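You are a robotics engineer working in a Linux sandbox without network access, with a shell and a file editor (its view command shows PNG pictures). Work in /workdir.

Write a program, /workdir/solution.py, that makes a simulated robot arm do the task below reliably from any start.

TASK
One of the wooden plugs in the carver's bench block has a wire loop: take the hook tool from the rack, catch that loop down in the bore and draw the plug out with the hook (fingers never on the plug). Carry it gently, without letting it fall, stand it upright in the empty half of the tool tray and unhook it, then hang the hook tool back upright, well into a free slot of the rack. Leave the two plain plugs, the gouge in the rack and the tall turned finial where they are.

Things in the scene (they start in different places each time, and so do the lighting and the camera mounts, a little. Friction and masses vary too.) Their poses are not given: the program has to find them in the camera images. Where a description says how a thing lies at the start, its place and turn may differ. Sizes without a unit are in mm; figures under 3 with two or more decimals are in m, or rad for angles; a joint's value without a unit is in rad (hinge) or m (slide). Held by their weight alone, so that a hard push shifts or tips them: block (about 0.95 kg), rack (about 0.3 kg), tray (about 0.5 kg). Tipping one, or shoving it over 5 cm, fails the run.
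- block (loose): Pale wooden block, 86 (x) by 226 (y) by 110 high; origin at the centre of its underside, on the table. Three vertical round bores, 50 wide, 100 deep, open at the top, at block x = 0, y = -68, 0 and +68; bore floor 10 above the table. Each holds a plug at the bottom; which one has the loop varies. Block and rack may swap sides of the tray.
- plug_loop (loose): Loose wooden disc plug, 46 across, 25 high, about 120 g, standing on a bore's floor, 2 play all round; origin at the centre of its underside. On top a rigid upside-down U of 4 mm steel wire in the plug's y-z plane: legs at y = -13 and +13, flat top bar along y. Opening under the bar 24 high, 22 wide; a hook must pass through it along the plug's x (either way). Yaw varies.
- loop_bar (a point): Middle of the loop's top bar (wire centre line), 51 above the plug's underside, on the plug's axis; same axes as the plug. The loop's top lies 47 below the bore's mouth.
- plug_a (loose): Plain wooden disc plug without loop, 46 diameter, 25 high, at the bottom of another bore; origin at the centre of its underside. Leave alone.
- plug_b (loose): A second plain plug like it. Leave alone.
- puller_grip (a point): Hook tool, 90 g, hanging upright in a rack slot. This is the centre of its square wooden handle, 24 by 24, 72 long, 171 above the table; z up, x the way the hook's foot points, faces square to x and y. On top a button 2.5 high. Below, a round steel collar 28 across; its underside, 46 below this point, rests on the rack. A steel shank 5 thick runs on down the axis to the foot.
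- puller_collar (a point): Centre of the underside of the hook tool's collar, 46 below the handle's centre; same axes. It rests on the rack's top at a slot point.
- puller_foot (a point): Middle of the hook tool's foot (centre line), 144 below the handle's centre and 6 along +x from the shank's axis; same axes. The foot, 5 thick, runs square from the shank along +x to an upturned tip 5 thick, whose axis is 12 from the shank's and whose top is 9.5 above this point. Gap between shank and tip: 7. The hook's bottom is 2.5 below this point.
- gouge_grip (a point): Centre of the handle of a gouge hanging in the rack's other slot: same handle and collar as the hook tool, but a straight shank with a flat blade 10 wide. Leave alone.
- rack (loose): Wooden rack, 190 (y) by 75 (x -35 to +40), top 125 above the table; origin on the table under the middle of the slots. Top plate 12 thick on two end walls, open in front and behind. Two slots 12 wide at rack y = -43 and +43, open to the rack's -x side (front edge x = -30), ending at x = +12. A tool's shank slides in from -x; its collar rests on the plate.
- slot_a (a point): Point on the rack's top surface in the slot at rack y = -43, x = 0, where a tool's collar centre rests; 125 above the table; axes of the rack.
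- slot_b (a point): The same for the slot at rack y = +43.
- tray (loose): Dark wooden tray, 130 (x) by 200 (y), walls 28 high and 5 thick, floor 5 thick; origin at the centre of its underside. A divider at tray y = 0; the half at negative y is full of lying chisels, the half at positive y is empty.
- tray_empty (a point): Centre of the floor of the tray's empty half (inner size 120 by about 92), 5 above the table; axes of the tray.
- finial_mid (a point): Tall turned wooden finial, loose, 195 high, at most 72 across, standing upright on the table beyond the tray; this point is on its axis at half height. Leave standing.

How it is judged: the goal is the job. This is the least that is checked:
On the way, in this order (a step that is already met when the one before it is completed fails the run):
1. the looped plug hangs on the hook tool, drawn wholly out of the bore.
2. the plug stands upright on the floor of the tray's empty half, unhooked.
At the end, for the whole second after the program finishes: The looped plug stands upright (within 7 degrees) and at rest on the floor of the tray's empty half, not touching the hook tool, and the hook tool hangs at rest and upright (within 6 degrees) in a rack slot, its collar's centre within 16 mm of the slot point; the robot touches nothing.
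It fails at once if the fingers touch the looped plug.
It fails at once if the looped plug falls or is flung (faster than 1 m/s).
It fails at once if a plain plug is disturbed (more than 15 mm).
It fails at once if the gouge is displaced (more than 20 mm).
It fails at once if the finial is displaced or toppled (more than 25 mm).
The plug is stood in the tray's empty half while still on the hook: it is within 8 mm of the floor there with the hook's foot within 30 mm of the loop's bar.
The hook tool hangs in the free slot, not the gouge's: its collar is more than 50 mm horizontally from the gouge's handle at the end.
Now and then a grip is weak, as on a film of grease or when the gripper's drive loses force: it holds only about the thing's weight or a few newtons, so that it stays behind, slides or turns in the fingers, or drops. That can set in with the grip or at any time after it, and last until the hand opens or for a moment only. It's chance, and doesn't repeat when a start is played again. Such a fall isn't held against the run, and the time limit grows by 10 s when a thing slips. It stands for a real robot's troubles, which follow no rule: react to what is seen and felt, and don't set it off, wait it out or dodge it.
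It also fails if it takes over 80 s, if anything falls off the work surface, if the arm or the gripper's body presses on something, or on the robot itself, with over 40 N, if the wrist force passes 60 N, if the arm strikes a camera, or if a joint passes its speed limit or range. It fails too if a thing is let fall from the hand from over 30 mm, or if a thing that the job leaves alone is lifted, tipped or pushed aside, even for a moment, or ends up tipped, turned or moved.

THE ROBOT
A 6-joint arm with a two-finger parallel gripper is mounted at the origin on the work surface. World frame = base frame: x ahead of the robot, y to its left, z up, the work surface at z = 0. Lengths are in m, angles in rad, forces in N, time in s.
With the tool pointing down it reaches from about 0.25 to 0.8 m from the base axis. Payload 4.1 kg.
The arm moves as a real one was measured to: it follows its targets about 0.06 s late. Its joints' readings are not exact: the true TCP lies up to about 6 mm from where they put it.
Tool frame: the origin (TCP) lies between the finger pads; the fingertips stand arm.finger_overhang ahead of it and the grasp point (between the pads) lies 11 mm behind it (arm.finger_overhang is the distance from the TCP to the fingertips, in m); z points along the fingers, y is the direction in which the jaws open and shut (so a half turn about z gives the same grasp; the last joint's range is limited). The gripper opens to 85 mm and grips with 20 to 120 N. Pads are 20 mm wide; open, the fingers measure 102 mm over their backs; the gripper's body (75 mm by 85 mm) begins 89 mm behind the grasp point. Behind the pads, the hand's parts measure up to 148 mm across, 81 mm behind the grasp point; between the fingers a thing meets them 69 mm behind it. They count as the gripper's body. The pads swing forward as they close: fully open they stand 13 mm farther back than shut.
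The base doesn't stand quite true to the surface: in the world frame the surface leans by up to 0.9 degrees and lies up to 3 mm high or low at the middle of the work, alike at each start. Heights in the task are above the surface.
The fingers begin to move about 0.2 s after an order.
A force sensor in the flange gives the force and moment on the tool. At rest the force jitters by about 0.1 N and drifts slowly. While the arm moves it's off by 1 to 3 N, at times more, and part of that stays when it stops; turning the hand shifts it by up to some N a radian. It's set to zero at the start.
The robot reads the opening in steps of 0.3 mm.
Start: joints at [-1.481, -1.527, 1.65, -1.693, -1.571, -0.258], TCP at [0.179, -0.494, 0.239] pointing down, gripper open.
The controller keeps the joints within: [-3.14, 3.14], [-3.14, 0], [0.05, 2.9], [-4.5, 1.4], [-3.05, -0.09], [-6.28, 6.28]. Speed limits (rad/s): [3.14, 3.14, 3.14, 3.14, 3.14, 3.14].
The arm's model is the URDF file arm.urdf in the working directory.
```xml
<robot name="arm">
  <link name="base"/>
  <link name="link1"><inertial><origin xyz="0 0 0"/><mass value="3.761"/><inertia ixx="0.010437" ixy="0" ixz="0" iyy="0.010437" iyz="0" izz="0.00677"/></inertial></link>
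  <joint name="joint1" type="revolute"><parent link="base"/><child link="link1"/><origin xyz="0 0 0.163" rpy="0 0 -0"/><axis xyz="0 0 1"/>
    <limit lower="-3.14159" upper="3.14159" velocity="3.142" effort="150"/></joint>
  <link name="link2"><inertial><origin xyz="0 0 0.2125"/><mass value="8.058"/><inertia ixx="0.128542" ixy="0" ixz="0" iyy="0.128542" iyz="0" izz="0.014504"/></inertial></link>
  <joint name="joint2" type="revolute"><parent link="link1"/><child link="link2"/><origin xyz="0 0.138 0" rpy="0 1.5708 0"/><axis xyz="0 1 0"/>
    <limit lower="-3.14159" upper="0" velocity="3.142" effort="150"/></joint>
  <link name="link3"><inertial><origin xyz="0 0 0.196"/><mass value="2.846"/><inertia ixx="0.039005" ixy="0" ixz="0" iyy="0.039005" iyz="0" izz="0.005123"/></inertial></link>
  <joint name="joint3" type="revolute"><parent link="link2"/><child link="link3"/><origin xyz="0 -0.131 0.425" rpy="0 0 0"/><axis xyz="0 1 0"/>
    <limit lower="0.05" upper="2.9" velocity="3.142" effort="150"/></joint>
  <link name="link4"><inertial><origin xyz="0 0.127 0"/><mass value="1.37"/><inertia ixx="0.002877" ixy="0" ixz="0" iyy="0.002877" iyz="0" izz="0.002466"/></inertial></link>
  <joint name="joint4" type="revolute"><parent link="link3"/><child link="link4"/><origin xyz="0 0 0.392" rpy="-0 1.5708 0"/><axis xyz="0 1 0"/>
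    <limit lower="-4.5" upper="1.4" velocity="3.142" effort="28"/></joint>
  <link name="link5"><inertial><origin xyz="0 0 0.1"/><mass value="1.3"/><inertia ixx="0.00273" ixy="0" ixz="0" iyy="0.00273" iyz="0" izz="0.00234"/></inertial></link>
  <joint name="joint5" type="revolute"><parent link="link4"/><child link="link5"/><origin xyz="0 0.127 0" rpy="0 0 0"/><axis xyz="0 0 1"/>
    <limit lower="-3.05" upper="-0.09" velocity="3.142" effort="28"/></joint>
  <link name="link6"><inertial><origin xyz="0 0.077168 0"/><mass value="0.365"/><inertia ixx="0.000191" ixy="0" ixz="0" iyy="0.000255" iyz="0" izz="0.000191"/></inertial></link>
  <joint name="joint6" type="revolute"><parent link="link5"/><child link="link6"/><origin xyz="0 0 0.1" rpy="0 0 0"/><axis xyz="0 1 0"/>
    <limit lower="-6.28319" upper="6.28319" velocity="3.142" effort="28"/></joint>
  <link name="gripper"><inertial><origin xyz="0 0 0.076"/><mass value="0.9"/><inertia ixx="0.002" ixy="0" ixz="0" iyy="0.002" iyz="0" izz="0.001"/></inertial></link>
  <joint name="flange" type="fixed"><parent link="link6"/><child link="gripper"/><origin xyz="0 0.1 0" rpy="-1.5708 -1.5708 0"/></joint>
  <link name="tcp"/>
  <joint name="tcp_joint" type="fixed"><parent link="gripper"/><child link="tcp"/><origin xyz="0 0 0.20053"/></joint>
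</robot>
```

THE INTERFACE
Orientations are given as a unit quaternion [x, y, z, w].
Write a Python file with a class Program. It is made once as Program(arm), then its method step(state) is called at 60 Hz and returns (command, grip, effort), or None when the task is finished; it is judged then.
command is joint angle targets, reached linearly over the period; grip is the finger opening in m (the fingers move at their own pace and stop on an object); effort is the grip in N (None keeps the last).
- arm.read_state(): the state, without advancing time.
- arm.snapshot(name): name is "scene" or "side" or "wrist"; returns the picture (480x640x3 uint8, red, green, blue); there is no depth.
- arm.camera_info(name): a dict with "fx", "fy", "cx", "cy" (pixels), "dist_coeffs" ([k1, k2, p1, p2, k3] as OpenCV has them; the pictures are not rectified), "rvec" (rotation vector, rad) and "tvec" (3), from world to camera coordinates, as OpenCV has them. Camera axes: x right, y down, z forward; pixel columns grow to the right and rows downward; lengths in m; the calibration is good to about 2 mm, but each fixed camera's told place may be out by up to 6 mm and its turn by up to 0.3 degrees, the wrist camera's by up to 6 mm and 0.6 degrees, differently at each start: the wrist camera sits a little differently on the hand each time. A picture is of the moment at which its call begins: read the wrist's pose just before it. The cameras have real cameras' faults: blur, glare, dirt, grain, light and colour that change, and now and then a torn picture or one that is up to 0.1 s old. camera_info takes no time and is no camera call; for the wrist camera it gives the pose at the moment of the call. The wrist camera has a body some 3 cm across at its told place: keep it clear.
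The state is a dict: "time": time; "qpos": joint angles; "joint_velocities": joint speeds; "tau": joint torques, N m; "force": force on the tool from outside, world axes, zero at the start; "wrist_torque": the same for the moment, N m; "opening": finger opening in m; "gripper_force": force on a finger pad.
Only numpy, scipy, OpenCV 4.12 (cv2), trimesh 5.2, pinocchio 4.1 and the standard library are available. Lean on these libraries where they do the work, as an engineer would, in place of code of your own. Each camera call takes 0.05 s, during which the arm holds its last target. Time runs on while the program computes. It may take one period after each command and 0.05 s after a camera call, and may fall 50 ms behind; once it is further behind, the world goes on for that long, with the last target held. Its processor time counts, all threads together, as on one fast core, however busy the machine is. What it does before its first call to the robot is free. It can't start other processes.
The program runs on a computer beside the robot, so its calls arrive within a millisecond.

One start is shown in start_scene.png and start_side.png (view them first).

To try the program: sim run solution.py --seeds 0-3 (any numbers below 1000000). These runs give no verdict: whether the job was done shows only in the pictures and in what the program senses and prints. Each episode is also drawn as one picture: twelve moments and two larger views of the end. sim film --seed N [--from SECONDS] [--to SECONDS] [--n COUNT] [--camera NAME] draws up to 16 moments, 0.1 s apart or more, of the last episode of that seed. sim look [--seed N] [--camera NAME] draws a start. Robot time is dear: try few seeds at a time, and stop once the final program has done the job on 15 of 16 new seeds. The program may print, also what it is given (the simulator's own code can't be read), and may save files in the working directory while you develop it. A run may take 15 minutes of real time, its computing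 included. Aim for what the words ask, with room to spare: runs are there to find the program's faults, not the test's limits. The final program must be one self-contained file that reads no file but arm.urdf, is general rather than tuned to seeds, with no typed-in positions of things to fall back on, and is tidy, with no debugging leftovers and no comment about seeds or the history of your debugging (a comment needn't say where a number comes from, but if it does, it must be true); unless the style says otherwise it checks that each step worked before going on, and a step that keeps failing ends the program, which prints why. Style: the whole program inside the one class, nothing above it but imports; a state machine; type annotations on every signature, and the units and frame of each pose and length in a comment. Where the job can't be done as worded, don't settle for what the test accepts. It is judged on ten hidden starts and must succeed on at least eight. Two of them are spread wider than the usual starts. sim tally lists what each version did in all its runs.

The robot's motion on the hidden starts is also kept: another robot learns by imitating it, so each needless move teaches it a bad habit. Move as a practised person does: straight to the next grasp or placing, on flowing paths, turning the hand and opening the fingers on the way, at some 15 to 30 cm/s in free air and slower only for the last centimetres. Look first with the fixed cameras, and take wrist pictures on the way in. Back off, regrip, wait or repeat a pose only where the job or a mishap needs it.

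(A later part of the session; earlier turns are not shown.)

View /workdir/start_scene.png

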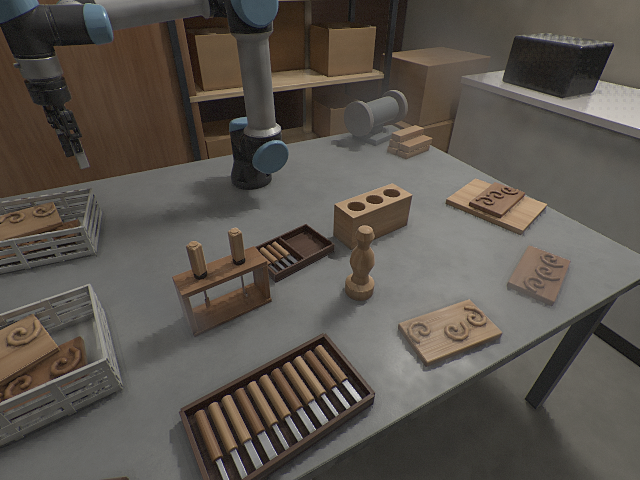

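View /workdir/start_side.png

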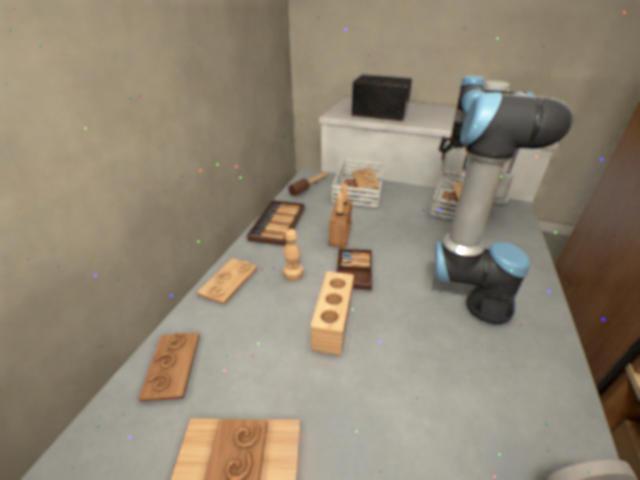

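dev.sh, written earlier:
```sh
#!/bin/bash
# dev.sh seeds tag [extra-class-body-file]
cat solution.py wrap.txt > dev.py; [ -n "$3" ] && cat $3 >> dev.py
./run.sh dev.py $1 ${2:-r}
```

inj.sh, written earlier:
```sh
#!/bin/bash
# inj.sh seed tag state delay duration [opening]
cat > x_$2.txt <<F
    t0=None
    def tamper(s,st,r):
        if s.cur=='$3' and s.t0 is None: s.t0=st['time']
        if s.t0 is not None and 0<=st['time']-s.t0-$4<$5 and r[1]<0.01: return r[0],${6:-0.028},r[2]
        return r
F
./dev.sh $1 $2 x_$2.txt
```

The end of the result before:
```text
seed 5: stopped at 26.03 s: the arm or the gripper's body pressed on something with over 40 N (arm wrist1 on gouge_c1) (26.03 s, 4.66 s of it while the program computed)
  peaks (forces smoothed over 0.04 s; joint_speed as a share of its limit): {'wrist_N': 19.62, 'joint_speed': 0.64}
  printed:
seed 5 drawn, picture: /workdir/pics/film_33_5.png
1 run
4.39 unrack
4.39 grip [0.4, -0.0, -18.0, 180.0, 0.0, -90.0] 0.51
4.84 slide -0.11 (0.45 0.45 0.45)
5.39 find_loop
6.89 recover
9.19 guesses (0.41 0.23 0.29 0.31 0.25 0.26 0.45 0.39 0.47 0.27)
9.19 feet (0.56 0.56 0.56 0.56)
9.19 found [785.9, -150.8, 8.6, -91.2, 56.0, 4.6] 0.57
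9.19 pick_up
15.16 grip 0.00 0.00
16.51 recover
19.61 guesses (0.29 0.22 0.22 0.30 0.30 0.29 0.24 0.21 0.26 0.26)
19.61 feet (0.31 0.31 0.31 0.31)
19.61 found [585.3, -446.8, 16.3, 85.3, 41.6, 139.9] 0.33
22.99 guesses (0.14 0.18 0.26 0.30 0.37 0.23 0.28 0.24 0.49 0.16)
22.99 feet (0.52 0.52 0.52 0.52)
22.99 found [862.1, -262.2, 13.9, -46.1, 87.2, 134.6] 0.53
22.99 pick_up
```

```bash
cd /workdir && wc solution.py && sed -n 1,420p solution.py
```

```bash
cd /workdir && sed -n 420,820p solution.py
```

```bash
cd /workdir && sed -n '820,$p' solution.py
```

```bash
cd /workdir && for f in dev.sh inj.sh wrap.txt notes.py summ.py view.py ed.py fake.py dbg.py; do echo "=== $f"; cat $f; done; ls; ls data; sim tally
```

```text
 1184  7192 65513 solution.py
from dataclasses import dataclass
from itertools import product
from typing import Any, Callable, Generator, Optional, Sequence

import cv2
import numpy as np
import pinocchio as pin
from scipy import fft
from scipy.ndimage import maximum_filter1d


class Program:
    """Draws the looped plug with the hook tool, stands it in the tray and hangs the tool back."""

    Action = Generator[None, None, Any]

    PERIOD = 1 / 60
    SLOTS = (-0.043, 0.043)
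    BORES = (-0.068, 0.0, 0.068)
    HANDLE_HEIGHT = 0.171
    GRIP_DEPTH = 0.018
    FOOT_DROP = 0.144
    BAR_HEIGHT = 0.051
    PASS_LEVEL = -0.0175
    REST_LEVEL = -0.0235
    OPEN, SHUT, EFFORT = 0.085, 0.0, 28.0
    PROBE = 0.0
    SQUARE = np.array([[0, -1, 0, 0], [-1, 0, 0, 0], [0, 0, -1, 0], [0, 0, 0, 1.0]])
    BAR_YAWS = np.radians(np.arange(0, 180, 4))
    CELL = 0.004
    CORNER = (0.15, -0.64)
    GRID = (320, 192)

    class Failure(Exception):
        pass

    class Dropped(Exception):
        pass

    @dataclass
    class View:
        image: np.ndarray
        pose: np.ndarray
        matrix: np.ndarray
        distortion: np.ndarray
        hand: Optional[np.ndarray] = None
        clear: Optional[np.ndarray] = None

    @dataclass
    class Shape:
        edges: np.ndarray
        solids: np.ndarray

    @dataclass
    class Stroke:
        change: np.ndarray
        start: float
        cruise: float
        ramp: float

    def __init__(self, arm: Any) -> None:
        self.model = pin.buildModelFromUrdf("arm.urdf")
        self.data = self.model.createData()
        self.tcp = self.model.getFrameId("tcp")
        self.random = np.random.default_rng(0)
        self.build_shapes()
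        row, column = np.indices(self.GRID)
        self.cells = np.dstack([column, row]) * self.CELL + self.CORNER
        self.arm = arm
        self.clock = 0.0
        self.strokes = []
        self.goal = None
        self.grip = self.OPEN
        self.mount = np.eye(4)
        self.mount_quality = 0.0
        self.holding = False
        self.foot_turn = 0.0
        self.blades = np.zeros(2)
        self.bars = np.zeros((3, len(self.BAR_YAWS), 17))
        self.deeper = 0.0
        self.placed = False
        self.loaded = False
        self.bore = None
        self.tries = {}
        self.states = {state.__name__: state for state in (
            self.survey, self.choose_tool, self.reach, self.grasp, self.unrack, self.find_loop, self.catch, self.draw,
            self.reseat, self.place, self.unhook, self.hang, self.recover, self.pick_up)}
        self.machine = self.run()

    def step(self, state: dict) -> Optional[tuple]:
        self.sensed = state
        try:
            next(self.machine)
        except StopIteration:
            return None
        advance = self.PERIOD
        joints = self.solve(self.hand_pose(self.target(self.clock + advance)), self.joints, 2)
        excess = abs(joints - self.joints).max() / (2.0 * self.PERIOD)
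        if excess > 1:
            advance /= excess
            joints = self.joints + (joints - self.joints) / excess
        self.clock += advance
        self.strokes = [s for s in self.strokes if s.start + s.cruise + s.ramp > self.clock - 0.5]
        self.joints = joints
        return joints, self.grip, self.EFFORT

    def run(self) -> Action:
        self.joints = np.array(self.sensed["qpos"])
        self.goal = np.zeros(6)
        self.goal = self.point_of(self.forward(self.joints))
        name = "survey"
        while name != "done":
            self.tries[name] = self.tries.get(name, 0) + 1
            self.note(name)
            try:
                if self.tries[name] > 4:
                    raise self.Failure("this step keeps failing")
                name = yield from self.states[name]()
            except self.Dropped:
                self.let_go(self.OPEN)
                self.halt()
                name = "recover"
            except self.Failure as reason:
                print(f"Stopped in state '{name}': {reason}")
                return

    def note(self, *a) -> None:
        pass

    # States

    def survey(self) -> Action:
        self.calibrate(self.look())
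        views = [self.look_fixed("scene", 2), self.look_fixed("side", 1)]
        reachable = abs(np.linalg.norm(self.cells, axis=2) - 0.57) < 0.28
        self.block, block_quality = self.locate(views, self.block_plan, self.block_shape, reachable)
        self.rack, rack_quality = self.locate(views, self.rack_plan, self.full_rack_shape, reachable)
        middle = (self.block[:2, 3] + self.rack[:2, 3]) / 2
        free = (self.gap(self.block, (0.043, 0.113), self.cells) > 0.02) & (self.gap(self.rack, (0.04, 0.095), self.cells) > 0.02)
        between = free & (np.linalg.norm(self.cells - middle, axis=2) < 0.25)
        self.tray, tray_quality = self.locate(views, self.tray_plan, self.tray_shape, between)
        self.note('survey', self.block, block_quality, self.rack, rack_quality, self.tray, tray_quality)
        if min(block_quality, rack_quality, tray_quality) < 0.4 or self.mount_quality < 0.3:
            yield from self.pause(0.2)
            return "survey"
        self.tray = self.orient_tray(views)
        self.finial = self.locate_finial(views, free & (np.linalg.norm(self.cells - self.tray[:2, 3], axis=2) < 0.4))
        self.note('tray', self.tray, 'finial', self.finial)
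        return "choose_tool"

    def choose_tool(self) -> Action:
        self.begin(self.route_to_viewpoint(self.tries["choose_tool"] - 1))
        yield from self.until_left(-0.05)
        view = self.look()
        self.calibrate(view)
        view, self.rack = yield from self.sight(view, self.rack_shape, self.rack, 0.007, 0.025)
        self.blades += [self.blade_evidence(view, slot) for slot in self.SLOTS]
        self.note('blades', self.blades * 1000)
        if np.ptp(self.blades) < (0.0015 if self.tries["choose_tool"] < 4 else 0.0004):
            return "choose_tool"
        self.slot = self.SLOTS[self.blades.argmin()]
        self.hanging = self.rack @ self.frame((0, self.slot, self.HANDLE_HEIGHT))
        self.foot_direction = self.rack[:3, 0]
        return "reach"

    def reach(self) -> Action:
        self.grip = self.OPEN
        self.begin(self.route(self.grasp_point() + (0, 0, 0.072, 0), [(0.055, 0.0)]))
        yield from self.until_near(0.002)
        level = self.rack[2, 3]
        view, self.rack = yield from self.sight(self.look(), self.rack_shape, self.rack, 0.002, 0.007)
        line_of_sight = self.apply(self.rack, (0, self.slot, 0.125)) - view.pose[:3, 3]
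        agreed = level + np.clip(self.rack[2, 3] - level, -0.0025, 0.0025) / 2
        self.rack[:3, 3] += line_of_sight * (agreed - self.rack[2, 3]) / line_of_sight[2]
        self.hanging, quality = self.fit_hanging(view, self.slot)
        self.note('hanging', np.linalg.inv(self.rack) @ self.hanging, quality)
        if quality < 0.25:
            return "recover" if "grasp" in self.tries else "reach"
        return "done" if self.placed else "grasp"

    def grasp(self) -> Action:
        point = self.grasp_point()
        self.move([point[0], point[1], self.goal[2], point[3]], 0.1, 0.25)
        self.shift((0, 0, point[2] - self.goal[2]), 0.14, 0.35)
        self.grip = 0.048
        if (yield from self.until_left(0.25, 8.0)):
            self.shift((0, 0, point[2] + 0.072 - self.goal[2]), 0.1, 0.25)
            yield from self.until_left(0)
            return "reach"
        if not (yield from self.close()):
            self.grip = self.OPEN
            yield from self.pause(0.35)
            self.shift((0, 0, 0.072), 0.15, 0.3)
            yield from self.until_left(0.1)
            return "reach"
        return "unrack"

    def unrack(self) -> Action:
        self.measure_grip()
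        self.shift((0, 0, 0.015), 0.07, 0.2)
        yield from self.until_left(0.03)
        slid = self.slide_in_rack(self.look())
        if slid > 0.004:
            self.shift((0, 0, min(slid - 0.015, 0)), 0.05, 0.15)
            yield from self.until_left(0.15)
            yield from self.release(0.048)
            self.hanging[2, 3] = self.apply(self.rack, (0, self.slot, self.HANDLE_HEIGHT))[2]
            return "grasp"
        self.shift(-0.06 * self.rack[:3, 0] + (0, 0, 0.028), 0.15, 0.3)
        yield from self.until_left(0.25)
        return "hang" if self.placed else "find_loop"

    def find_loop(self) -> Action:
        axes = self.hand_pose(self.goal)[:3, :3]
        centre = self.apply(self.block, (0, 0, 0.135))
        trailing = axes[:2, 0] @ (centre[:2] - self.goal[:2]) < 0
        offsets = [(-0.02, 0, 0)] * int(trailing) + [(-0.082, 0, 0), (-0.06, 0.03, 0), (-0.1, -0.03, 0)]
        for offset in offsets:
            self.begin(self.route(self.within_reach(self.hold(centre + axes @ offset, self.heading(), self.FOOT_DROP)), self.bodies(False)))
            yield from self.until_near(0.003)
            view, self.block = yield from self.sight(self.look(), self.block_shape, self.block, 0.007, 0.025)
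            self.check_tool(view)
            self.feet += self.foot_evidence(view)
            self.bars += [self.bar_scores(view, bore) for bore in self.BORES]
            strengths = self.bars.max((1, 2))
            self.note('bars', strengths)
            if strengths.max() > max(0.16, 1.7 * np.median(strengths)):
                self.bore = int(strengths.argmax())
                return "catch"
        raise self.Failure("no loop is seen in any bore")

    def catch(self) -> Action:
        self.loop = self.loop_pose()
        self.move(self.hook_at(self.entry(), 0.063), 0.2, 0.35)
        yield from self.until_left(-0.08)
        view, self.block = yield from self.sight(self.look(), self.block_shape, self.block, 0.003, 0.008)
        self.check_tool(view)
        self.feet += self.foot_evidence(view)
        self.note('feet', self.feet)
        if self.foot_turn != self.feet.argmax() * np.pi / 2:
            self.foot_turn = self.feet.argmax() * np.pi / 2
            return "catch"
        self.bars[self.bore] += self.bar_scores(view, self.BORES[self.bore])
        self.loop = self.loop_pose() @ self.frame((0, 0, -self.deeper))
        self.note('loop', np.linalg.inv(self.block) @ self.loop, self.bars[self.bore].max())
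        entry = self.entry()
        self.move(self.hook_at(entry, 0.063), 0.05, 0.15)
        yield from self.until_left(0.17)
        self.move(self.hook_at(entry, -0.006), 0.1, 0.3)
        bumped = yield from self.until_left(0.3, 6.0)
        if not bumped:
            self.move(self.hook_at(entry, self.PASS_LEVEL - self.PROBE), 0.035, 0.2)
            bumped = yield from self.until_left(0.05, 6.0)
        if bumped:
            level = self.foot_level()
            self.note('bump', level * 1000)
            if level > -0.008:
                self.move(self.hook_at(entry, 0.063), 0.1, 0.25)
                yield from self.until_left(0.1)
                return "catch"
            self.loop = self.loop @ self.frame((0, 0, level - self.REST_LEVEL))
            self.move(self.hook_at(self.entry(), self.PASS_LEVEL), 0.04, 0.12)
            yield from self.until_left(0.05)
        self.move(self.hook_at(self.loop @ self.frame((-0.0052, 0, 0)), self.PASS_LEVEL), 0.04, 0.2)
        yield from self.until_left(0.06, 6.0)
        return "draw"

    def draw(self) -> Action:
        self.shift(0.032 * self.block[:3, 2], 0.05, 0.2)
        jammed = yield from self.until_left(0.05, 7.0)
        if not jammed:
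            if self.check_tool(self.look()) > 0.005:
                return "reseat"
            centre = self.apply(np.linalg.inv(self.loop) @ self.block, (0, self.BORES[self.bore], 0.11))
            self.move(self.hook_at(self.loop @ self.frame((centre[0] - 0.006, centre[1], 0)), 0.116), 0.13, 0.35)
            jammed = yield from self.until_left(0.12, 7.0)
        if jammed:
            self.move(self.hook_at(self.loop @ self.frame((-0.0052, 0, 0)), self.PASS_LEVEL), 0.04, 0.2)
            yield from self.until_left(0.05, 6.0)
            return "draw"
        view = self.look()
        self.check_tool(view)
        left = self.bar_scores(view, self.BORES[self.bore]).flat[self.bars[self.bore].argmax()]
        self.note('left', left, self.bars[self.bore].max())
        if left < max(0.28 * self.bars[self.bore].max(), 0.12) or self.plug_on_hook(view) > 0.55:
            self.loaded = True
            return "place"
        self.deeper += 0.003
        self.bars[self.bore] = 0.2 * self.bars[self.bore] / self.bars[self.bore].max()
        return "catch"

    def reseat(self) -> Action:
        seat = self.loop @ self.frame((-0.0052, 0, 0))
        self.move(self.hook_at(seat, self.REST_LEVEL + 0.001), 0.03, 0.15)
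        yield from self.until_left(0, 5.0)
        self.let_go(0.04)
        yield from self.pause(0.12)
        self.shift((0, 0, -self.GRIP_DEPTH - self.tool[2, 3]), 0.2, 0.12)
        yield from self.pause(0.03)
        if not (yield from self.close()):
            raise self.Dropped
        self.check_tool(self.look(), search=True)
        self.move(self.hook_at(seat, self.PASS_LEVEL), 0.03, 0.15)
        yield from self.until_left(0.05, 6.0)
        return "draw"

    def place(self) -> Action:
        level = self.table_level(self.tray[:3, 3])
        self.tray[2, 3] = level
        self.begin(self.route(self.hook_at(self.spot(), 0.036), self.bodies(True), 0.21, 0.6))
        yield from self.until_near(0.004)
        view, self.tray = yield from self.sight(self.look(), self.tray_shape, self.tray, 0.007, 0.03)
        self.note('level', level * 1000)
        self.tray[2, 3] = level + np.clip(self.tray[2, 3] - level, -0.002, 0.002)
        self.check_tool(view)
        self.loop = self.spot() @ self.frame((0.006, 0, 0))
        self.move(self.hook_at(self.spot(), 0.004), 0.09, 0.35)
        yield from self.until_left(0.33)
        self.move(self.hook_at(self.spot(), self.PASS_LEVEL - self.PROBE), 0.035, 0.25)
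        if (yield from self.until_left(0.08, 6.0)):
            self.note('bump', self.foot_level() * 1000)
            self.shift((0, 0, 0.005), 0.04, 0.12)
            yield from self.until_left(0.05)
        return "unhook"

    def unhook(self) -> Action:
        self.loaded, self.placed = False, True
        self.shift(-0.021 * self.loop[:3, 0], 0.06, 0.2)
        yield from self.until_left(0.1)
        self.shift((0, 0, 0.035), 0.12, 0.25)
        yield from self.until_left(0.1)
        view = self.look()
        self.check_tool(view)
        plug, quality = self.fit([view], self.plug_shape, self.loop, (0.005, 0.005, 0, 0, 0, 0), 600)
        self.note('plug', np.linalg.inv(self.loop) @ plug, quality)
        hooked = self.plug_on_hook(view)
        if hooked > max(quality + 0.05, 0.4):
            self.loaded, self.placed = True, False
            return "place"
        if quality < 0.3:
            self.placed, self.bars[:] = False, 0
            return "find_loop"
        return "hang"

    def hang(self) -> Action:
        heading = self.hanging_heading()
        self.begin(self.route(self.at_slot(-0.062, 0.043, heading), self.bodies(False)))
        yield from self.until_near(0.002)
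        view = self.look()
        self.check_tool(view)
        rack, quality = self.fit([view], self.rack_shape, self.rack, (0.002, 0.002, 0, 0, 0, 0.01), 400)
        self.note('rack', np.linalg.inv(self.rack) @ rack, quality)
        if (self.tries["hang"] > 1 or self.askew()) and quality > 0.4:
            self.rack = rack
        self.move(self.at_slot(-0.062, 0.043, heading), 0.08, 0.15)
        yield from self.until_left(0.15)
        self.move(self.at_slot(0, 0.008, heading), 0.1, 0.3)
        if (yield from self.until_left(0.22, 6.0)):
            self.move(self.at_slot(-0.062, 0.043, heading), 0.1, 0.25)
            yield from self.until_left(0)
            return "hang"
        self.move(self.at_slot(0, 0.0015, heading), 0.03, 0.15)
        yield from self.until_left(0.12, 6.0)
        yield from self.release(0.06)
        self.shift(-0.072 * self.hand_pose(self.goal)[:3, 2], 0.2, 0.3)
        if self.askew() or not self.placed:
            yield from self.until_left(0.2)
            self.hanging = self.rack @ self.frame((0, self.slot, self.HANDLE_HEIGHT))
            return "reach"
        yield from self.until_left(-0.03)
        self.hanging, quality = self.fit_hanging(self.look(), self.slot)
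        self.note('hanging', np.linalg.inv(self.rack) @ self.hanging, quality)
        return "done" if quality > 0.28 else "reach"

    def recover(self) -> Action:
        if self.loaded:
            raise self.Failure("the hook tool fell together with the plug")
        foot = self.apply(self.hanging, (0, 0, -self.FOOT_DROP))
        self.grip = self.OPEN
        self.shift((0, 0, 0.32 - self.goal[2]), 0.2, 0.3)
        yield from self.until_left(0.2)
        views = []
        for ahead in (-0.04, -0.2, 0.1):
            for aside in (-0.07, 0.07):
                spot = foot[:2] + self.frame(turn=(0, 0, self.goal[3]))[:2, :2] @ (ahead, aside * (1 if ahead != -0.2 else -1))
                self.move(self.within_reach(np.r_[spot, 0.32, self.goal[3], 0, 0]), 0.25, 0.35)
                yield from self.until_left(-0.15)
                views.append(self.look())
            pose, quality = self.locate_tool(views[-2:], foot)
            self.note('found', pose, quality)
            if quality > 0.42:
                self.hanging = pose
                return "pick_up"
        raise self.Failure("the dropped hook tool cannot be found")

    def pick_up(self) -> Action:
        upright = self.hanging[2, 2] > 0.7
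        grasp, approach = self.rescue_grasp(upright)
        self.grip = 0.05
        self.begin(self.route(self.point_of(self.frame(0.07 * approach) @ grasp), [(0.08, 0.04)]))
        yield from self.until_left(0.1)
        self.move(self.point_of(grasp), 0.05, 0.25)
        if (yield from self.until_left(0.15, 6.0)):
            self.shift(0.002 * approach, 0.05, 0.1)
        if not (yield from self.close()):
            self.grip = 0.05
            yield from self.pause(0.4)
            self.shift(0.07 * approach, 0.1, 0.25)
            yield from self.until_left(0)
            return "recover"
        foot = self.apply(self.hanging, (0, 0, -self.FOOT_DROP))
        if not upright:
            self.shift((0, 0, 0.34 - self.goal[2]), 0.15, 0.4)
            yield from self.until_left(0.3)
            point = self.at_slot(-0.062, 0.043, self.hanging_heading())
            self.move(np.r_[point[:2], 0.34, point[3:]], 0.2, 0.5)
            yield from self.until_left(0.1)
            self.check_tool(self.look(), search=True)
            return "hang"
        self.check_tool(self.look(), search=True)
```

```text
        self.check_tool(self.look(), search=True)
        if self.gap(self.block, (0.043, 0.113), foot[:2]) > 0:
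            return "unrack"
        self.move(self.hook_at(self.loop @ self.frame((-0.008, 0, 0)), self.PASS_LEVEL), 0.06, 0.3)
        yield from self.until_left(0, 6.0)
        return "draw"

    # Goals

    def grasp_point(self) -> np.ndarray:
        turn = self.yaw(self.hanging) - self.yaw(self.rack)
        yaw = self.yaw(self.rack) + self.wrap(turn, np.pi / 2) - np.pi / 2
        return np.r_[self.apply(self.hanging, (0, 0, -self.GRIP_DEPTH)), self.goal[3] + self.wrap(yaw - self.goal[3])]

    def heading(self) -> float:
        return self.yaw(self.hand_pose(self.goal) @ self.tool) + self.foot_turn

    def foot_level(self) -> float:
        return self.apply(np.linalg.inv(self.loop) @ self.forward(self.sensed["qpos"]) @ self.tool, (0, 0, -self.FOOT_DROP))[2]

    def entry(self) -> np.ndarray:
        centre = self.apply(np.linalg.inv(self.loop) @ self.block, (0, self.BORES[self.bore], 0.085))
        return self.loop @ self.frame(((centre[0] - 0.0225 - 0.0165) / 2, centre[1], 0))

    def spot(self) -> np.ndarray:
        middle = self.apply(self.tray, (0, 0.049, 0.005 + self.BAR_HEIGHT))
        return self.frame(middle, (0, 0, self.heading())) @ self.frame((-0.003, 0, 0))

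    def askew(self) -> bool:
        return bool(self.tool[2, 2] > -np.cos(0.04))

    def table_level(self, position: np.ndarray) -> float:
        span = self.block[:3, 3] - self.rack[:3, 3]
        return self.rack[2, 3] + span[2] * (position[:2] - self.rack[:2, 3]) @ span[:2] / (span[:2] @ span[:2])

    @staticmethod
    def within_reach(point: np.ndarray) -> np.ndarray:
        farthest = np.hypot(np.sqrt(0.79 ** 2 - (point[2] + 0.137) ** 2) + 0.1, 0.134)
        radius = np.linalg.norm(point[:2])
        return np.r_[point[:2] * np.clip(radius, 0.3, farthest) / radius, point[2:]]

    def hold(self, position: np.ndarray, heading: float, drop: float) -> np.ndarray:
        hand = self.frame(turn=(0, 0, heading - self.foot_turn)) @ np.linalg.inv(self.tool if self.askew() else self.SQUARE)
        hand[:3, 3] = position - hand[:3, :3] @ self.apply(self.tool, (0, 0, -drop))
        return self.point_of(hand)

    def hook_at(self, place: np.ndarray, height: float) -> np.ndarray:
        return self.hold(self.apply(place, (0, 0, height)), self.yaw(place), self.FOOT_DROP)

    def at_slot(self, x: float, height: float, heading: float) -> np.ndarray:
        return self.hold(self.apply(self.rack, (x, self.slot, 0.125 + height)), heading, 0.046)

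    def hanging_heading(self) -> float:
        square = self.yaw(self.rack) + self.foot_turn
        if self.tool[2, 2] < -0.95:
            return square + np.clip(self.wrap(self.heading() - square), -0.35, 0.35)
        leaning_in = square + np.sign(self.tool[0, 2]) * np.pi / 2
        return min(leaning_in + np.radians([0, -30, 30, -60, 60, 180, 150, -150]), key=lambda heading: 0.1 * abs(heading - leaning_in) + sum(
            self.awkwardness(self.hand_pose(self.at_slot(x, height, heading))) for x, height in ((-0.062, 0.043), (-0.062, 0.17))))

    def rescue_grasp(self, upright: bool) -> tuple:
        options = []
        for quarter, lean, along in product(range(4), np.radians([0] if upright else [-35, -45, -60, -75, -90]), (-0.005, -0.018, 0.012)):
            hand = self.hanging @ self.frame((0, 0, along), (0, 0, quarter * np.pi / 2)) @ self.SQUARE @ self.frame(turn=(0, -lean, 0))
            hand = hand @ self.frame((0, 0, 0.011))
            lowest = self.apply(hand, list(product((-0.01, 0.01), (-0.03, 0.03), (0.008,))))[:, 2].min()
            hand[2, 3] += max(self.table_level(hand[:3, 3]) + 0.002 - lowest, 0)
            if hand[2, 2] < -0.55:
                turn = abs(self.point_of(hand)[3] - self.goal[3])
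                options.append((self.awkwardness(hand) + abs(lean) + 5 * abs(along + 0.005) + 0.2 * turn, hand))
        if not options:
            raise self.Failure("the dropped hook tool lies where it cannot be gripped")
        hand = min(options, key=lambda option: option[0])[1]
        return hand, -hand[:3, 2] if upright else np.array([0, 0, 1.0])

    def awkwardness(self, hand: np.ndarray) -> float:
        joints = self.solve(hand, self.joints, 40)
        margin = np.minimum(joints - self.model.lowerPositionLimit, self.model.upperPositionLimit - joints).min()
        strained = margin < 0.3 or not np.allclose(self.forward(joints), hand, atol=1e-3)
        points = self.apply(hand, [(x * a, y * b, z) for a, b in product((-1, 1), repeat=2) for x, y, z in (
            (0.01, 0.03, 0.005), (0.015, 0.05, -0.05), (0.02, 0.07, -0.09), (0.04, 0.04, -0.1), (0.04, 0.04, -0.2))] + [(0.09, -0.01, -0.17)])
        intrusion = np.maximum(self.floor(points[:, :2], [(-0.004, -0.012)]) - points[:, 2], 0)
        return 10 * strained + 30 * intrusion.sum()

    def route_to_viewpoint(self, attempt: int) -> list:
        blades = self.apply(self.rack, (0, 0, 0.045))
        sight = np.array([-0.13, 0.0, 1.0]) / np.hypot(0.13, 1)
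        wanted = np.radians((0, -22, 22, 0)[attempt])
        options = product(np.radians([51, 47, 43]), np.radians([0, -11, 11, -22, 22, -33, 33]), np.radians([0, 30, 60, 90]))
        for slant, bearing, twist in sorted(options, key=lambda o: -3 * o[0] + 1.5 * abs(o[1] - wanted) + 0.35 * o[2]):
            heading = self.yaw(self.rack) + bearing
            ray = np.array([np.sin(slant) * np.cos(heading), np.sin(slant) * np.sin(heading), -np.cos(slant)])
            upright = self.hand_pose([0, 0, 0, heading - np.pi / 2 - twist, 0, 0])[:3, :3]
            turn = self.turn_between(upright @ sight, ray)
            axes = pin.exp3(turn) @ upright
            position = blades - 0.37 * ray - axes @ (0.071, -0.011, -0.181)
            position[2] = max(position[2], 0.16)
            point = self.point_of(self.frame(position, pin.log3(axes)))
            if np.hypot(*(position - 0.3 * axes[:, 2])[:2]) < 0.23:
                continue
            for bow in (0.0, 0.06):
                strokes = self.route(point, [(0.055, 0.02)], bow=bow)
                if self.comfortable(strokes):
                    return strokes
        raise self.Failure("the arm cannot look under the rack's plate")

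    def comfortable(self, strokes: list) -> bool:
        joints = self.joints
        end = max(s.start + s.cruise + s.ramp for s in strokes)
        for time in np.arange(self.clock, end + 0.12, 0.12):
            point = self.goal + sum(s.change * self.progress(s, time) for s in strokes)
            before, joints = joints, self.solve(self.hand_pose(point), joints, 2)
            margin = np.minimum(joints - self.model.lowerPositionLimit, self.model.upperPositionLimit - joints)
            if margin.min() < 0.25 or abs(joints - before).max() > 0.12 * 2.2:
                return False
        return True

    # Motion

    def forward(self, joints: np.ndarray) -> np.ndarray:
        pin.framesForwardKinematics(self.model, self.data, np.asarray(joints, float))
        return self.data.oMf[self.tcp].homogeneous.copy()

    def solve(self, pose: np.ndarray, joints: np.ndarray, rounds: int) -> np.ndarray:
        for _ in range(rounds):
            now = self.forward(joints)
            error = np.r_[pose[:3, 3] - now[:3, 3], pin.log3(pose[:3, :3] @ now[:3, :3].T)]
            jacobian = pin.computeFrameJacobian(self.model, self.data, joints, self.tcp, pin.LOCAL_WORLD_ALIGNED)
            change = np.linalg.solve(jacobian.T @ jacobian + 1e-6 * np.eye(6), jacobian.T @ error)
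            joints = np.clip(joints + change / max(1.0, abs(change).max() / 0.3),
                             self.model.lowerPositionLimit + 0.06, self.model.upperPositionLimit - 0.06)
        return joints

    def hand_pose(self, point: Sequence[float]) -> np.ndarray:
        return self.frame(point[:3], (point[4], point[5], 0)) @ self.frame(turn=(0, 0, point[3])) @ np.diag([1.0, -1, -1, 1])

    @staticmethod
    def progress(stroke: Stroke, time: Any) -> Any:
        def swept(t: Any) -> Any:
            u = np.clip(t / stroke.ramp, 0, 1)
            return stroke.ramp * (u ** 3 - u ** 4 / 2) + np.maximum(t - stroke.ramp, 0)
        return (swept(time - stroke.start) - swept(time - stroke.start - stroke.cruise)) / stroke.cruise

    def point_of(self, pose: np.ndarray) -> np.ndarray:
        tilt = self.turn_between((0, 0, -1), pose[:3, 2])
        yaw = self.yaw(self.frame(turn=-tilt) @ pose)
        return np.r_[pose[:3, 3], self.goal[3] + self.wrap(yaw - self.goal[3]), tilt[:2]]

    def target(self, time: float) -> np.ndarray:
        return self.goal - sum((s.change * (1 - self.progress(s, time)) for s in self.strokes), np.zeros(6))

    def halt(self) -> None:
        self.strokes = []
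        self.goal = self.point_of(self.forward(self.sensed["qpos"]))

    def stroke(self, change: Sequence[float], speed: float, ramp: float) -> Stroke:
        change = np.r_[change, np.zeros(6 - len(change))]
        cruise = max(np.linalg.norm(change[:3]) / speed, np.linalg.norm(change[3:]) / 1.4, 0.02)
        return self.Stroke(change, self.clock, cruise, ramp)

    def begin(self, strokes: list) -> None:
        self.strokes += strokes
        self.goal = self.goal + sum(s.change for s in strokes)

    def shift(self, change: Sequence[float], speed: float, ramp: float) -> None:
        self.begin([self.stroke(change, speed, ramp)])

    def move(self, point: Sequence[float], speed: float, ramp: float) -> None:
        self.shift(np.r_[point, np.zeros(6 - len(point))] - self.goal, speed, ramp)

    def bodies(self, loaded: bool) -> list:
        foot = self.FOOT_DROP + np.linalg.inv(self.tool)[2, 3]
        return [(0.035, 0.01), (0.06, -0.03), (0.032, foot + 0.047) if loaded else (0.016, foot + 0.003)]

    def gap(self, pose: np.ndarray, half: Sequence[float], points: np.ndarray) -> np.ndarray:
        local = (points - pose[:2, 3]) @ pose[:2, :2]
        return np.linalg.norm(np.maximum(abs(local) - half, 0), axis=-1)

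    def floor(self, points: np.ndarray, bodies: list) -> np.ndarray:
        things = [(self.block, (0.043, 0.113), 0.11), (self.tray, (0.065, 0.1), 0.028), (self.rack, (0.035, 0.095), 0.125),
                  (self.rack, (0.012, 0.055), 0.21), (self.finial, (0.04, 0.04), 0.205)]
        lowest = np.zeros(len(points))
        for (pose, half, top), (radius, drop) in product(things, bodies):
            near = self.gap(pose, half, points) < radius + 0.008
            lowest[near] = np.maximum(lowest[near], pose[2, 3] + top + drop + 0.012)
        return lowest

    def route(self, point: Sequence[float], bodies: list, speed: float = 0.27, ramp: float = 0.45, bow: float = 0.0) -> list:
        start = self.goal
        change = np.r_[point, np.zeros(6 - len(point))] - start
        across = self.stroke(change * (1, 1, 0, 1, 1, 1), speed, ramp)
        across.change[4:] = 0
        leaning = min(across.cruise, np.linalg.norm(change[4:]) / 0.8 + 0.02)
        level = [across, self.Stroke(change * (0, 0, 0, 0, 1, 1), self.clock + across.cruise - leaning, leaning, ramp)]
        if bow:
            outward = np.r_[start[:2] + change[:2] / 2, 0, 0, 0, 0]
            outward *= bow / np.linalg.norm(outward)
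            level += [self.Stroke(sign * outward, self.clock + delay * across.cruise, across.cruise / 2, ramp)
                      for sign, delay in ((1, 0), (-1, 0.5))]
        times = self.clock + np.linspace(0, across.cruise + ramp, 80)[4:-4]
        lowest = self.floor(start[:2] + sum(np.outer(self.progress(s, times), s.change[:2]) for s in level), bodies)
        top = max(start[2], point[2], lowest.max() + 0.006)
        up, down = (self.stroke((0, 0, rise), 0.7 * speed, ramp) for rise in (top - start[2], point[2] - top))

        def clears(strokes: list, delay: float) -> bool:
            height = start[2] + sum(s.change[2] * self.progress(s, times + delay) for s in strokes)
            height -= sum(s.change[2] * (1 - self.progress(s, times + delay)) for s in self.strokes)
            return bool((height >= lowest).all())

        delay = 0.0
        while not clears([up], delay) and delay < up.cruise + ramp:
            delay += 0.04
        for stroke in level:
            stroke.start += delay
        down.start = max(self.clock, across.start + across.cruise - down.cruise)
        while not clears([up, down], delay) and down.start < across.start + across.cruise + ramp:
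            down.start += 0.04
        return [s for s in (up, *level, down) if abs(s.change).max() > 1e-5]

    def tick(self) -> Action:
        yield
        if self.holding and self.sensed["opening"] < 0.016:
            raise self.Dropped

    def pause(self, seconds: float) -> Action:
        for _ in range(round(seconds / self.PERIOD)):
            yield from self.tick()

    def until_left(self, seconds: float, limit: float = np.inf) -> Action:
        end = max((s.start + s.cruise + s.ramp for s in self.strokes), default=self.clock)
        usual = np.array(self.sensed["force"])
        while self.clock < end - seconds:
            yield from self.tick()
            felt = self.sensed["force"] - usual
            if np.linalg.norm(felt) > limit:
                self.note('felt', felt)
                self.halt()
                return True
            usual += 0.01 * felt
        return False

    def until_near(self, distance: float) -> Action:
        while np.linalg.norm((self.target(self.clock) - self.goal) * (1, 1, 1, 0.15, 0.15, 0.15)) > distance:
            yield from self.tick()

    def close(self) -> Action:
        self.grip = self.SHUT
        yield from self.until_left(0)
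        yield from self.pause(0.05)
        openings = []
        while len(openings) < 60 and not (len(openings) > 5 and np.ptp(openings[-5:]) < 5e-4 and openings[-1] < 0.035):
            openings.append(self.sensed["opening"])
            yield
        self.note('grip', openings[-1] * 1000, self.sensed['gripper_force'])
        self.holding = 0.02 < openings[-1] < 0.026
        hand = self.hand_pose(self.goal)
        (x, _, z), axis = (np.linalg.inv(hand) @ self.hanging)[:3, 3], hand[:3, :3].T @ self.hanging[:3, 2]
        self.tool = self.frame((x, 0, z), (0, np.arctan2(-axis[0], -axis[2]), 0)) @ self.SQUARE
        sides = np.array([(1, 0, 0), (0, 1, 0), (-1, 0, 0), (0, -1, 0)]) @ (hand @ self.tool)[:3, :3].T @ self.foot_direction
        self.feet, self.foot_turn = sides + (0, 0.35, 0, 0), sides.argmax() * np.pi / 2
        return self.holding

    def let_go(self, opening: float) -> None:
        self.hanging = self.forward(self.sensed["qpos"]) @ self.tool
        self.foot_direction = self.hanging[:3, :3] @ (np.cos(self.foot_turn), np.sin(self.foot_turn), 0)
        self.holding, self.grip = False, opening

    def release(self, opening: float) -> Action:
        self.let_go(opening)
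        for _ in range(60):
            if self.sensed["opening"] > 0.034:
                return
            yield
        raise self.Failure("the fingers do not open")

    # Geometry

    @staticmethod
    def yaw(pose: np.ndarray) -> float:
        return float(np.arctan2(pose[1, 0], pose[0, 0]))

    @staticmethod
    def turn_between(source: Sequence[float], result: Sequence[float]) -> np.ndarray:
        axis = np.cross(source, result)
        return axis / (np.linalg.norm(axis) + 1e-12) * np.arctan2(np.linalg.norm(axis), np.dot(source, result))

    @staticmethod
    def wrap(angle: float, period: float = 2 * np.pi) -> float:
        return (angle + period / 2) % period - period / 2

    @staticmethod
    def frame(position: Sequence[float] = (0, 0, 0), turn: Sequence[float] = (0, 0, 0)) -> np.ndarray:
        pose = np.eye(4)
        pose[:3, :3] = cv2.Rodrigues(np.asarray(turn, float))[0]
        pose[:3, 3] = position
        return pose

    @staticmethod
    def apply(pose: np.ndarray, points: Any) -> np.ndarray:
        return np.asarray(points, float) @ pose[:3, :3].T + pose[:3, 3]

    @staticmethod
    def line(start: Sequence[float], end: Sequence[float], step: float = 0.006, radius: float = 0.0,
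             dark: Sequence[float] = (0, 0, 0)) -> np.ndarray:
        start, span = np.asarray(start, float), np.subtract(end, start)
        length = np.linalg.norm(span)
        count = max(1, round(length / step))
        points = start + np.outer((np.arange(count) + 0.5) / count, span)
        return np.vstack([np.c_[points, np.tile([*span / length, r, *dark], (count, 1))] for r in {radius, -radius}])

    @staticmethod
    def ring(centre: Sequence[float], radius: float, count: int, dark: bool = False) -> np.ndarray:
        angle = np.arange(count) * 2 * np.pi / count
        c, s, zero = np.cos(angle), np.sin(angle), np.zeros(count)
        return np.c_[np.add(centre, radius * np.c_[c, s, zero]), -s, c, zero, zero, -dark * c, -dark * s, zero]

    def outline(self, x: Sequence[float], y: Sequence[float], z: float, step: float = 0.006) -> np.ndarray:
        corners = [(x[0], y[0], z), (x[1], y[0], z), (x[1], y[1], z), (x[0], y[1], z)]
        return np.vstack([self.line(corners[k - 1], corners[k], step) for k in range(4)])

    def posts(self, x: Sequence[float], y: Sequence[float], z: Sequence[float], step: float = 0.008) -> np.ndarray:
        return np.vstack([self.line((a, b, z[0]), (a, b, z[1]), step) for a in x for b in y])

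    def build_shapes(self) -> None:
        x, y = (-0.043, 0.043), (-0.113, 0.113)
        self.block_shape = self.Shape(
            np.vstack([self.outline(x, y, 0.11), self.outline(x, y, 0.0, 0.015), self.posts(x, y, (0, 0.11), 0.015)]
                      + [self.ring((0, b, 0.11), 0.025, 24, True) for b in (-0.068, 0, 0.068)]),
            np.array([[x, y, (0, 0.11)]]))
        x, y, base = (-0.03, 0.035), (-0.095, 0.095), (-0.035, 0.04)
        h = (-0.012, 0.012)
        self.rack_shape = self.Shape(
            np.vstack([self.outline(x, y, 0.125), self.outline(base, y, 0.0, 0.008), self.posts(x, y, (0.008, 0.125)),
                       self.posts(x, (-0.083, 0.083), (0.008, 0.113), 0.012)]
                      + [self.line((a, -0.083, z), (a, 0.083, z), 0.012) for a, z in
                         ((-0.03, 0.113), (0.035, 0.113), (-0.035, 0.008), (0.04, 0.008))]),
            np.array([[x, y, (0.113, 0.125)], [base, y, (0, 0.008)], [x, (-0.095, -0.083), (0, 0.125)],
                      [x, (0.083, 0.095), (0, 0.125)], [h, (-0.055, -0.031), (0.125, 0.207)],
                      [h, (0.031, 0.055), (0.125, 0.207)]]))
        self.full_rack_shape = self.Shape(
            np.vstack([self.rack_shape.edges] + [self.line((0, s, 0.135), (0, s, 0.207), 0.006, 0.0135) for s in (-0.043, 0.043)]),
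            self.rack_shape.solids[:4])
        x, y = (-0.065, 0.065), (-0.1, 0.1)
        self.tray_shape = self.Shape(
            np.vstack([self.outline(x, y, 0.028), self.outline(x, y, 0.0), self.posts(x, y, (0, 0.028))]),
            np.array([[x, y, (0, 0.028)]]))
        c, r, top = 0.008, 0.004, 0.032
        corners = [(-c, -c), (c, -c), (c, c), (-c, c)]
        sides = [self.line((*p, -0.035), (*p, top), 0.006, r) for p in corners]
        crown = [self.line((*corners[k - 1], top), (*corners[k], top), 0.0008, r) for k in range(4)]
        collar = [self.line(a, b, 0.0013, dark=(0, 0, -1)) for s in h for a, b in (
            ((s, -c, -0.036), (s, c, -0.036)), ((-c, s, -0.036), (c, s, -0.036)))]
        collar.append(self.ring((0, 0, -0.046), 0.0135, 32, True))
        wood = np.array([[h, (-c, c), (-0.036, top)], [(-c, c), h, (-0.036, top)], [(-c, c), (-c, c), (0, 0.036)]])
        self.handle_shape = self.Shape(np.vstack(sides + crown + collar), wood)
        shank = [self.line((0, 0, -0.1), (0, 0, -0.143), 0.003, 0.0025)]
        feet = [self.line((0.004 * x, 0.004 * y, -0.144), (0.013 * x, 0.013 * y, -0.144), 0.0013, 0.0025)
                for x, y in ((1, 0), (0, 1), (-1, 0), (0, -1))]
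        ends = np.vstack(crown + collar)
        ends = ends[(abs(ends[:, 3]) > 0.7) & (abs(ends[:, 0]) < 0.007)]
        self.butt_shape = self.Shape(ends, wood)
        self.held_shapes = [self.Shape(np.vstack([ends, foot] + shank), wood) for foot in feet]
        whole = [self.line((*p, -0.035), (*p, top), 0.003, r) for p in corners] + [np.vstack(crown)[::3], np.vstack(collar[:4])]
        whole += [self.line((0, 0, -0.046), (0, 0, -0.037), 0.002, 0.0135), self.line((0, 0, -0.052), (0, 0, -0.143), 0.004, 0.0025)]
        self.tool_shapes = [self.Shape(np.vstack(whole + foot), wood) for foot in ([], *([f] for f in feet))]
        self.plug_shape = self.Shape(self.ring((0, 0, 0.025 - self.BAR_HEIGHT), 0.023, 48), wood[:0])
        turned = self.line((0, 0, 0), (0, 0, 0.195), 0.005, 1.0)
        turned[:, 6] *= np.interp(turned[:, 2], (0, 0.035, 0.062, 0.1, 0.13, 0.15, 0.174, 0.195),
                                  (0.035, 0.035, 0.018, 0.029, 0.024, 0.013, 0.021, 0.015))
        self.finial_shape = self.Shape(np.vstack([turned, self.ring((0, 0, 0), 0.035, 30), self.ring((0, 0, 0.195), 0.015, 14)]),
                                       np.array([[(-0.025, 0.025), (-0.025, 0.025), (0, 0.03)]]))
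        self.block_plan = self.block_shape.edges[self.block_shape.edges[:, 2] > 0.109]
        self.rack_plan = np.vstack([self.outline((-0.03, 0.035), (-0.095, 0.095), 0.125, 0.004), self.outline(base, (-0.095, 0.095), 0.003, 0.004)]
                                   + [self.outline(h, np.add(h, s), 0.207, 0.002) for s in self.SLOTS])
        self.tray_plan = np.vstack([self.outline(x, y, 0.028, 0.004), self.line((-0.06, 0, 0.028), (0.06, 0, 0.028), 0.004)])
        y, z, t = 0.0426, -0.005, 0.008
        self.finger_shape = self.Shape(np.vstack([e for s in (-1, 1) for e in (
            self.line((-0.009, s * y, z), (0.009, s * y, z), 0.001),
            self.line((0.01, s * (y + 0.001), z), (0.01, s * (y + t - 0.001), z), 0.0005),
            self.line((-0.01, s * y, z - 0.003), (-0.01, s * y, z - 0.05), 0.002),
            self.line((0.01, s * (y + t), z - 0.003), (0.01, s * (y + t), z - 0.035), 0.003))]), np.zeros((0, 3, 2)))

    def project(self, view: View, points: np.ndarray) -> np.ndarray:
        local = self.apply(np.linalg.inv(view.pose), points)
        flat = local[..., :2] / np.maximum(local[..., 2:], 0.02)
        x, y = flat[..., 0], flat[..., 1]
        k1, k2, p1, p2, k3 = view.distortion
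        r = np.minimum(x * x + y * y, 1.5)
        gain = 1 + r * (k1 + r * (k2 + r * k3))
        bent = np.stack([x * gain + 2 * p1 * x * y + p2 * (r + 2 * x * x), y * gain + 2 * p2 * x * y + p1 * (r + 2 * y * y)], -1)
        return bent * np.diag(view.matrix)[:2] + view.matrix[:2, 2]

    @staticmethod
    def sample(image: np.ndarray, pixels: np.ndarray) -> np.ndarray:
        return cv2.remap(image, pixels.astype(np.float32), None, cv2.INTER_LINEAR, borderMode=cv2.BORDER_REPLICATE)

    @staticmethod
    def hidden(points: np.ndarray, eye: np.ndarray, solids: np.ndarray) -> np.ndarray:
        ray = (eye - points)[:, None, :, None] + 1e-9
        cuts = (solids + (1e-5, -1e-5) - points[:, None, :, None]) / ray
        enter, leave = cuts.min(3).max(2), cuts.max(3).min(2)
```

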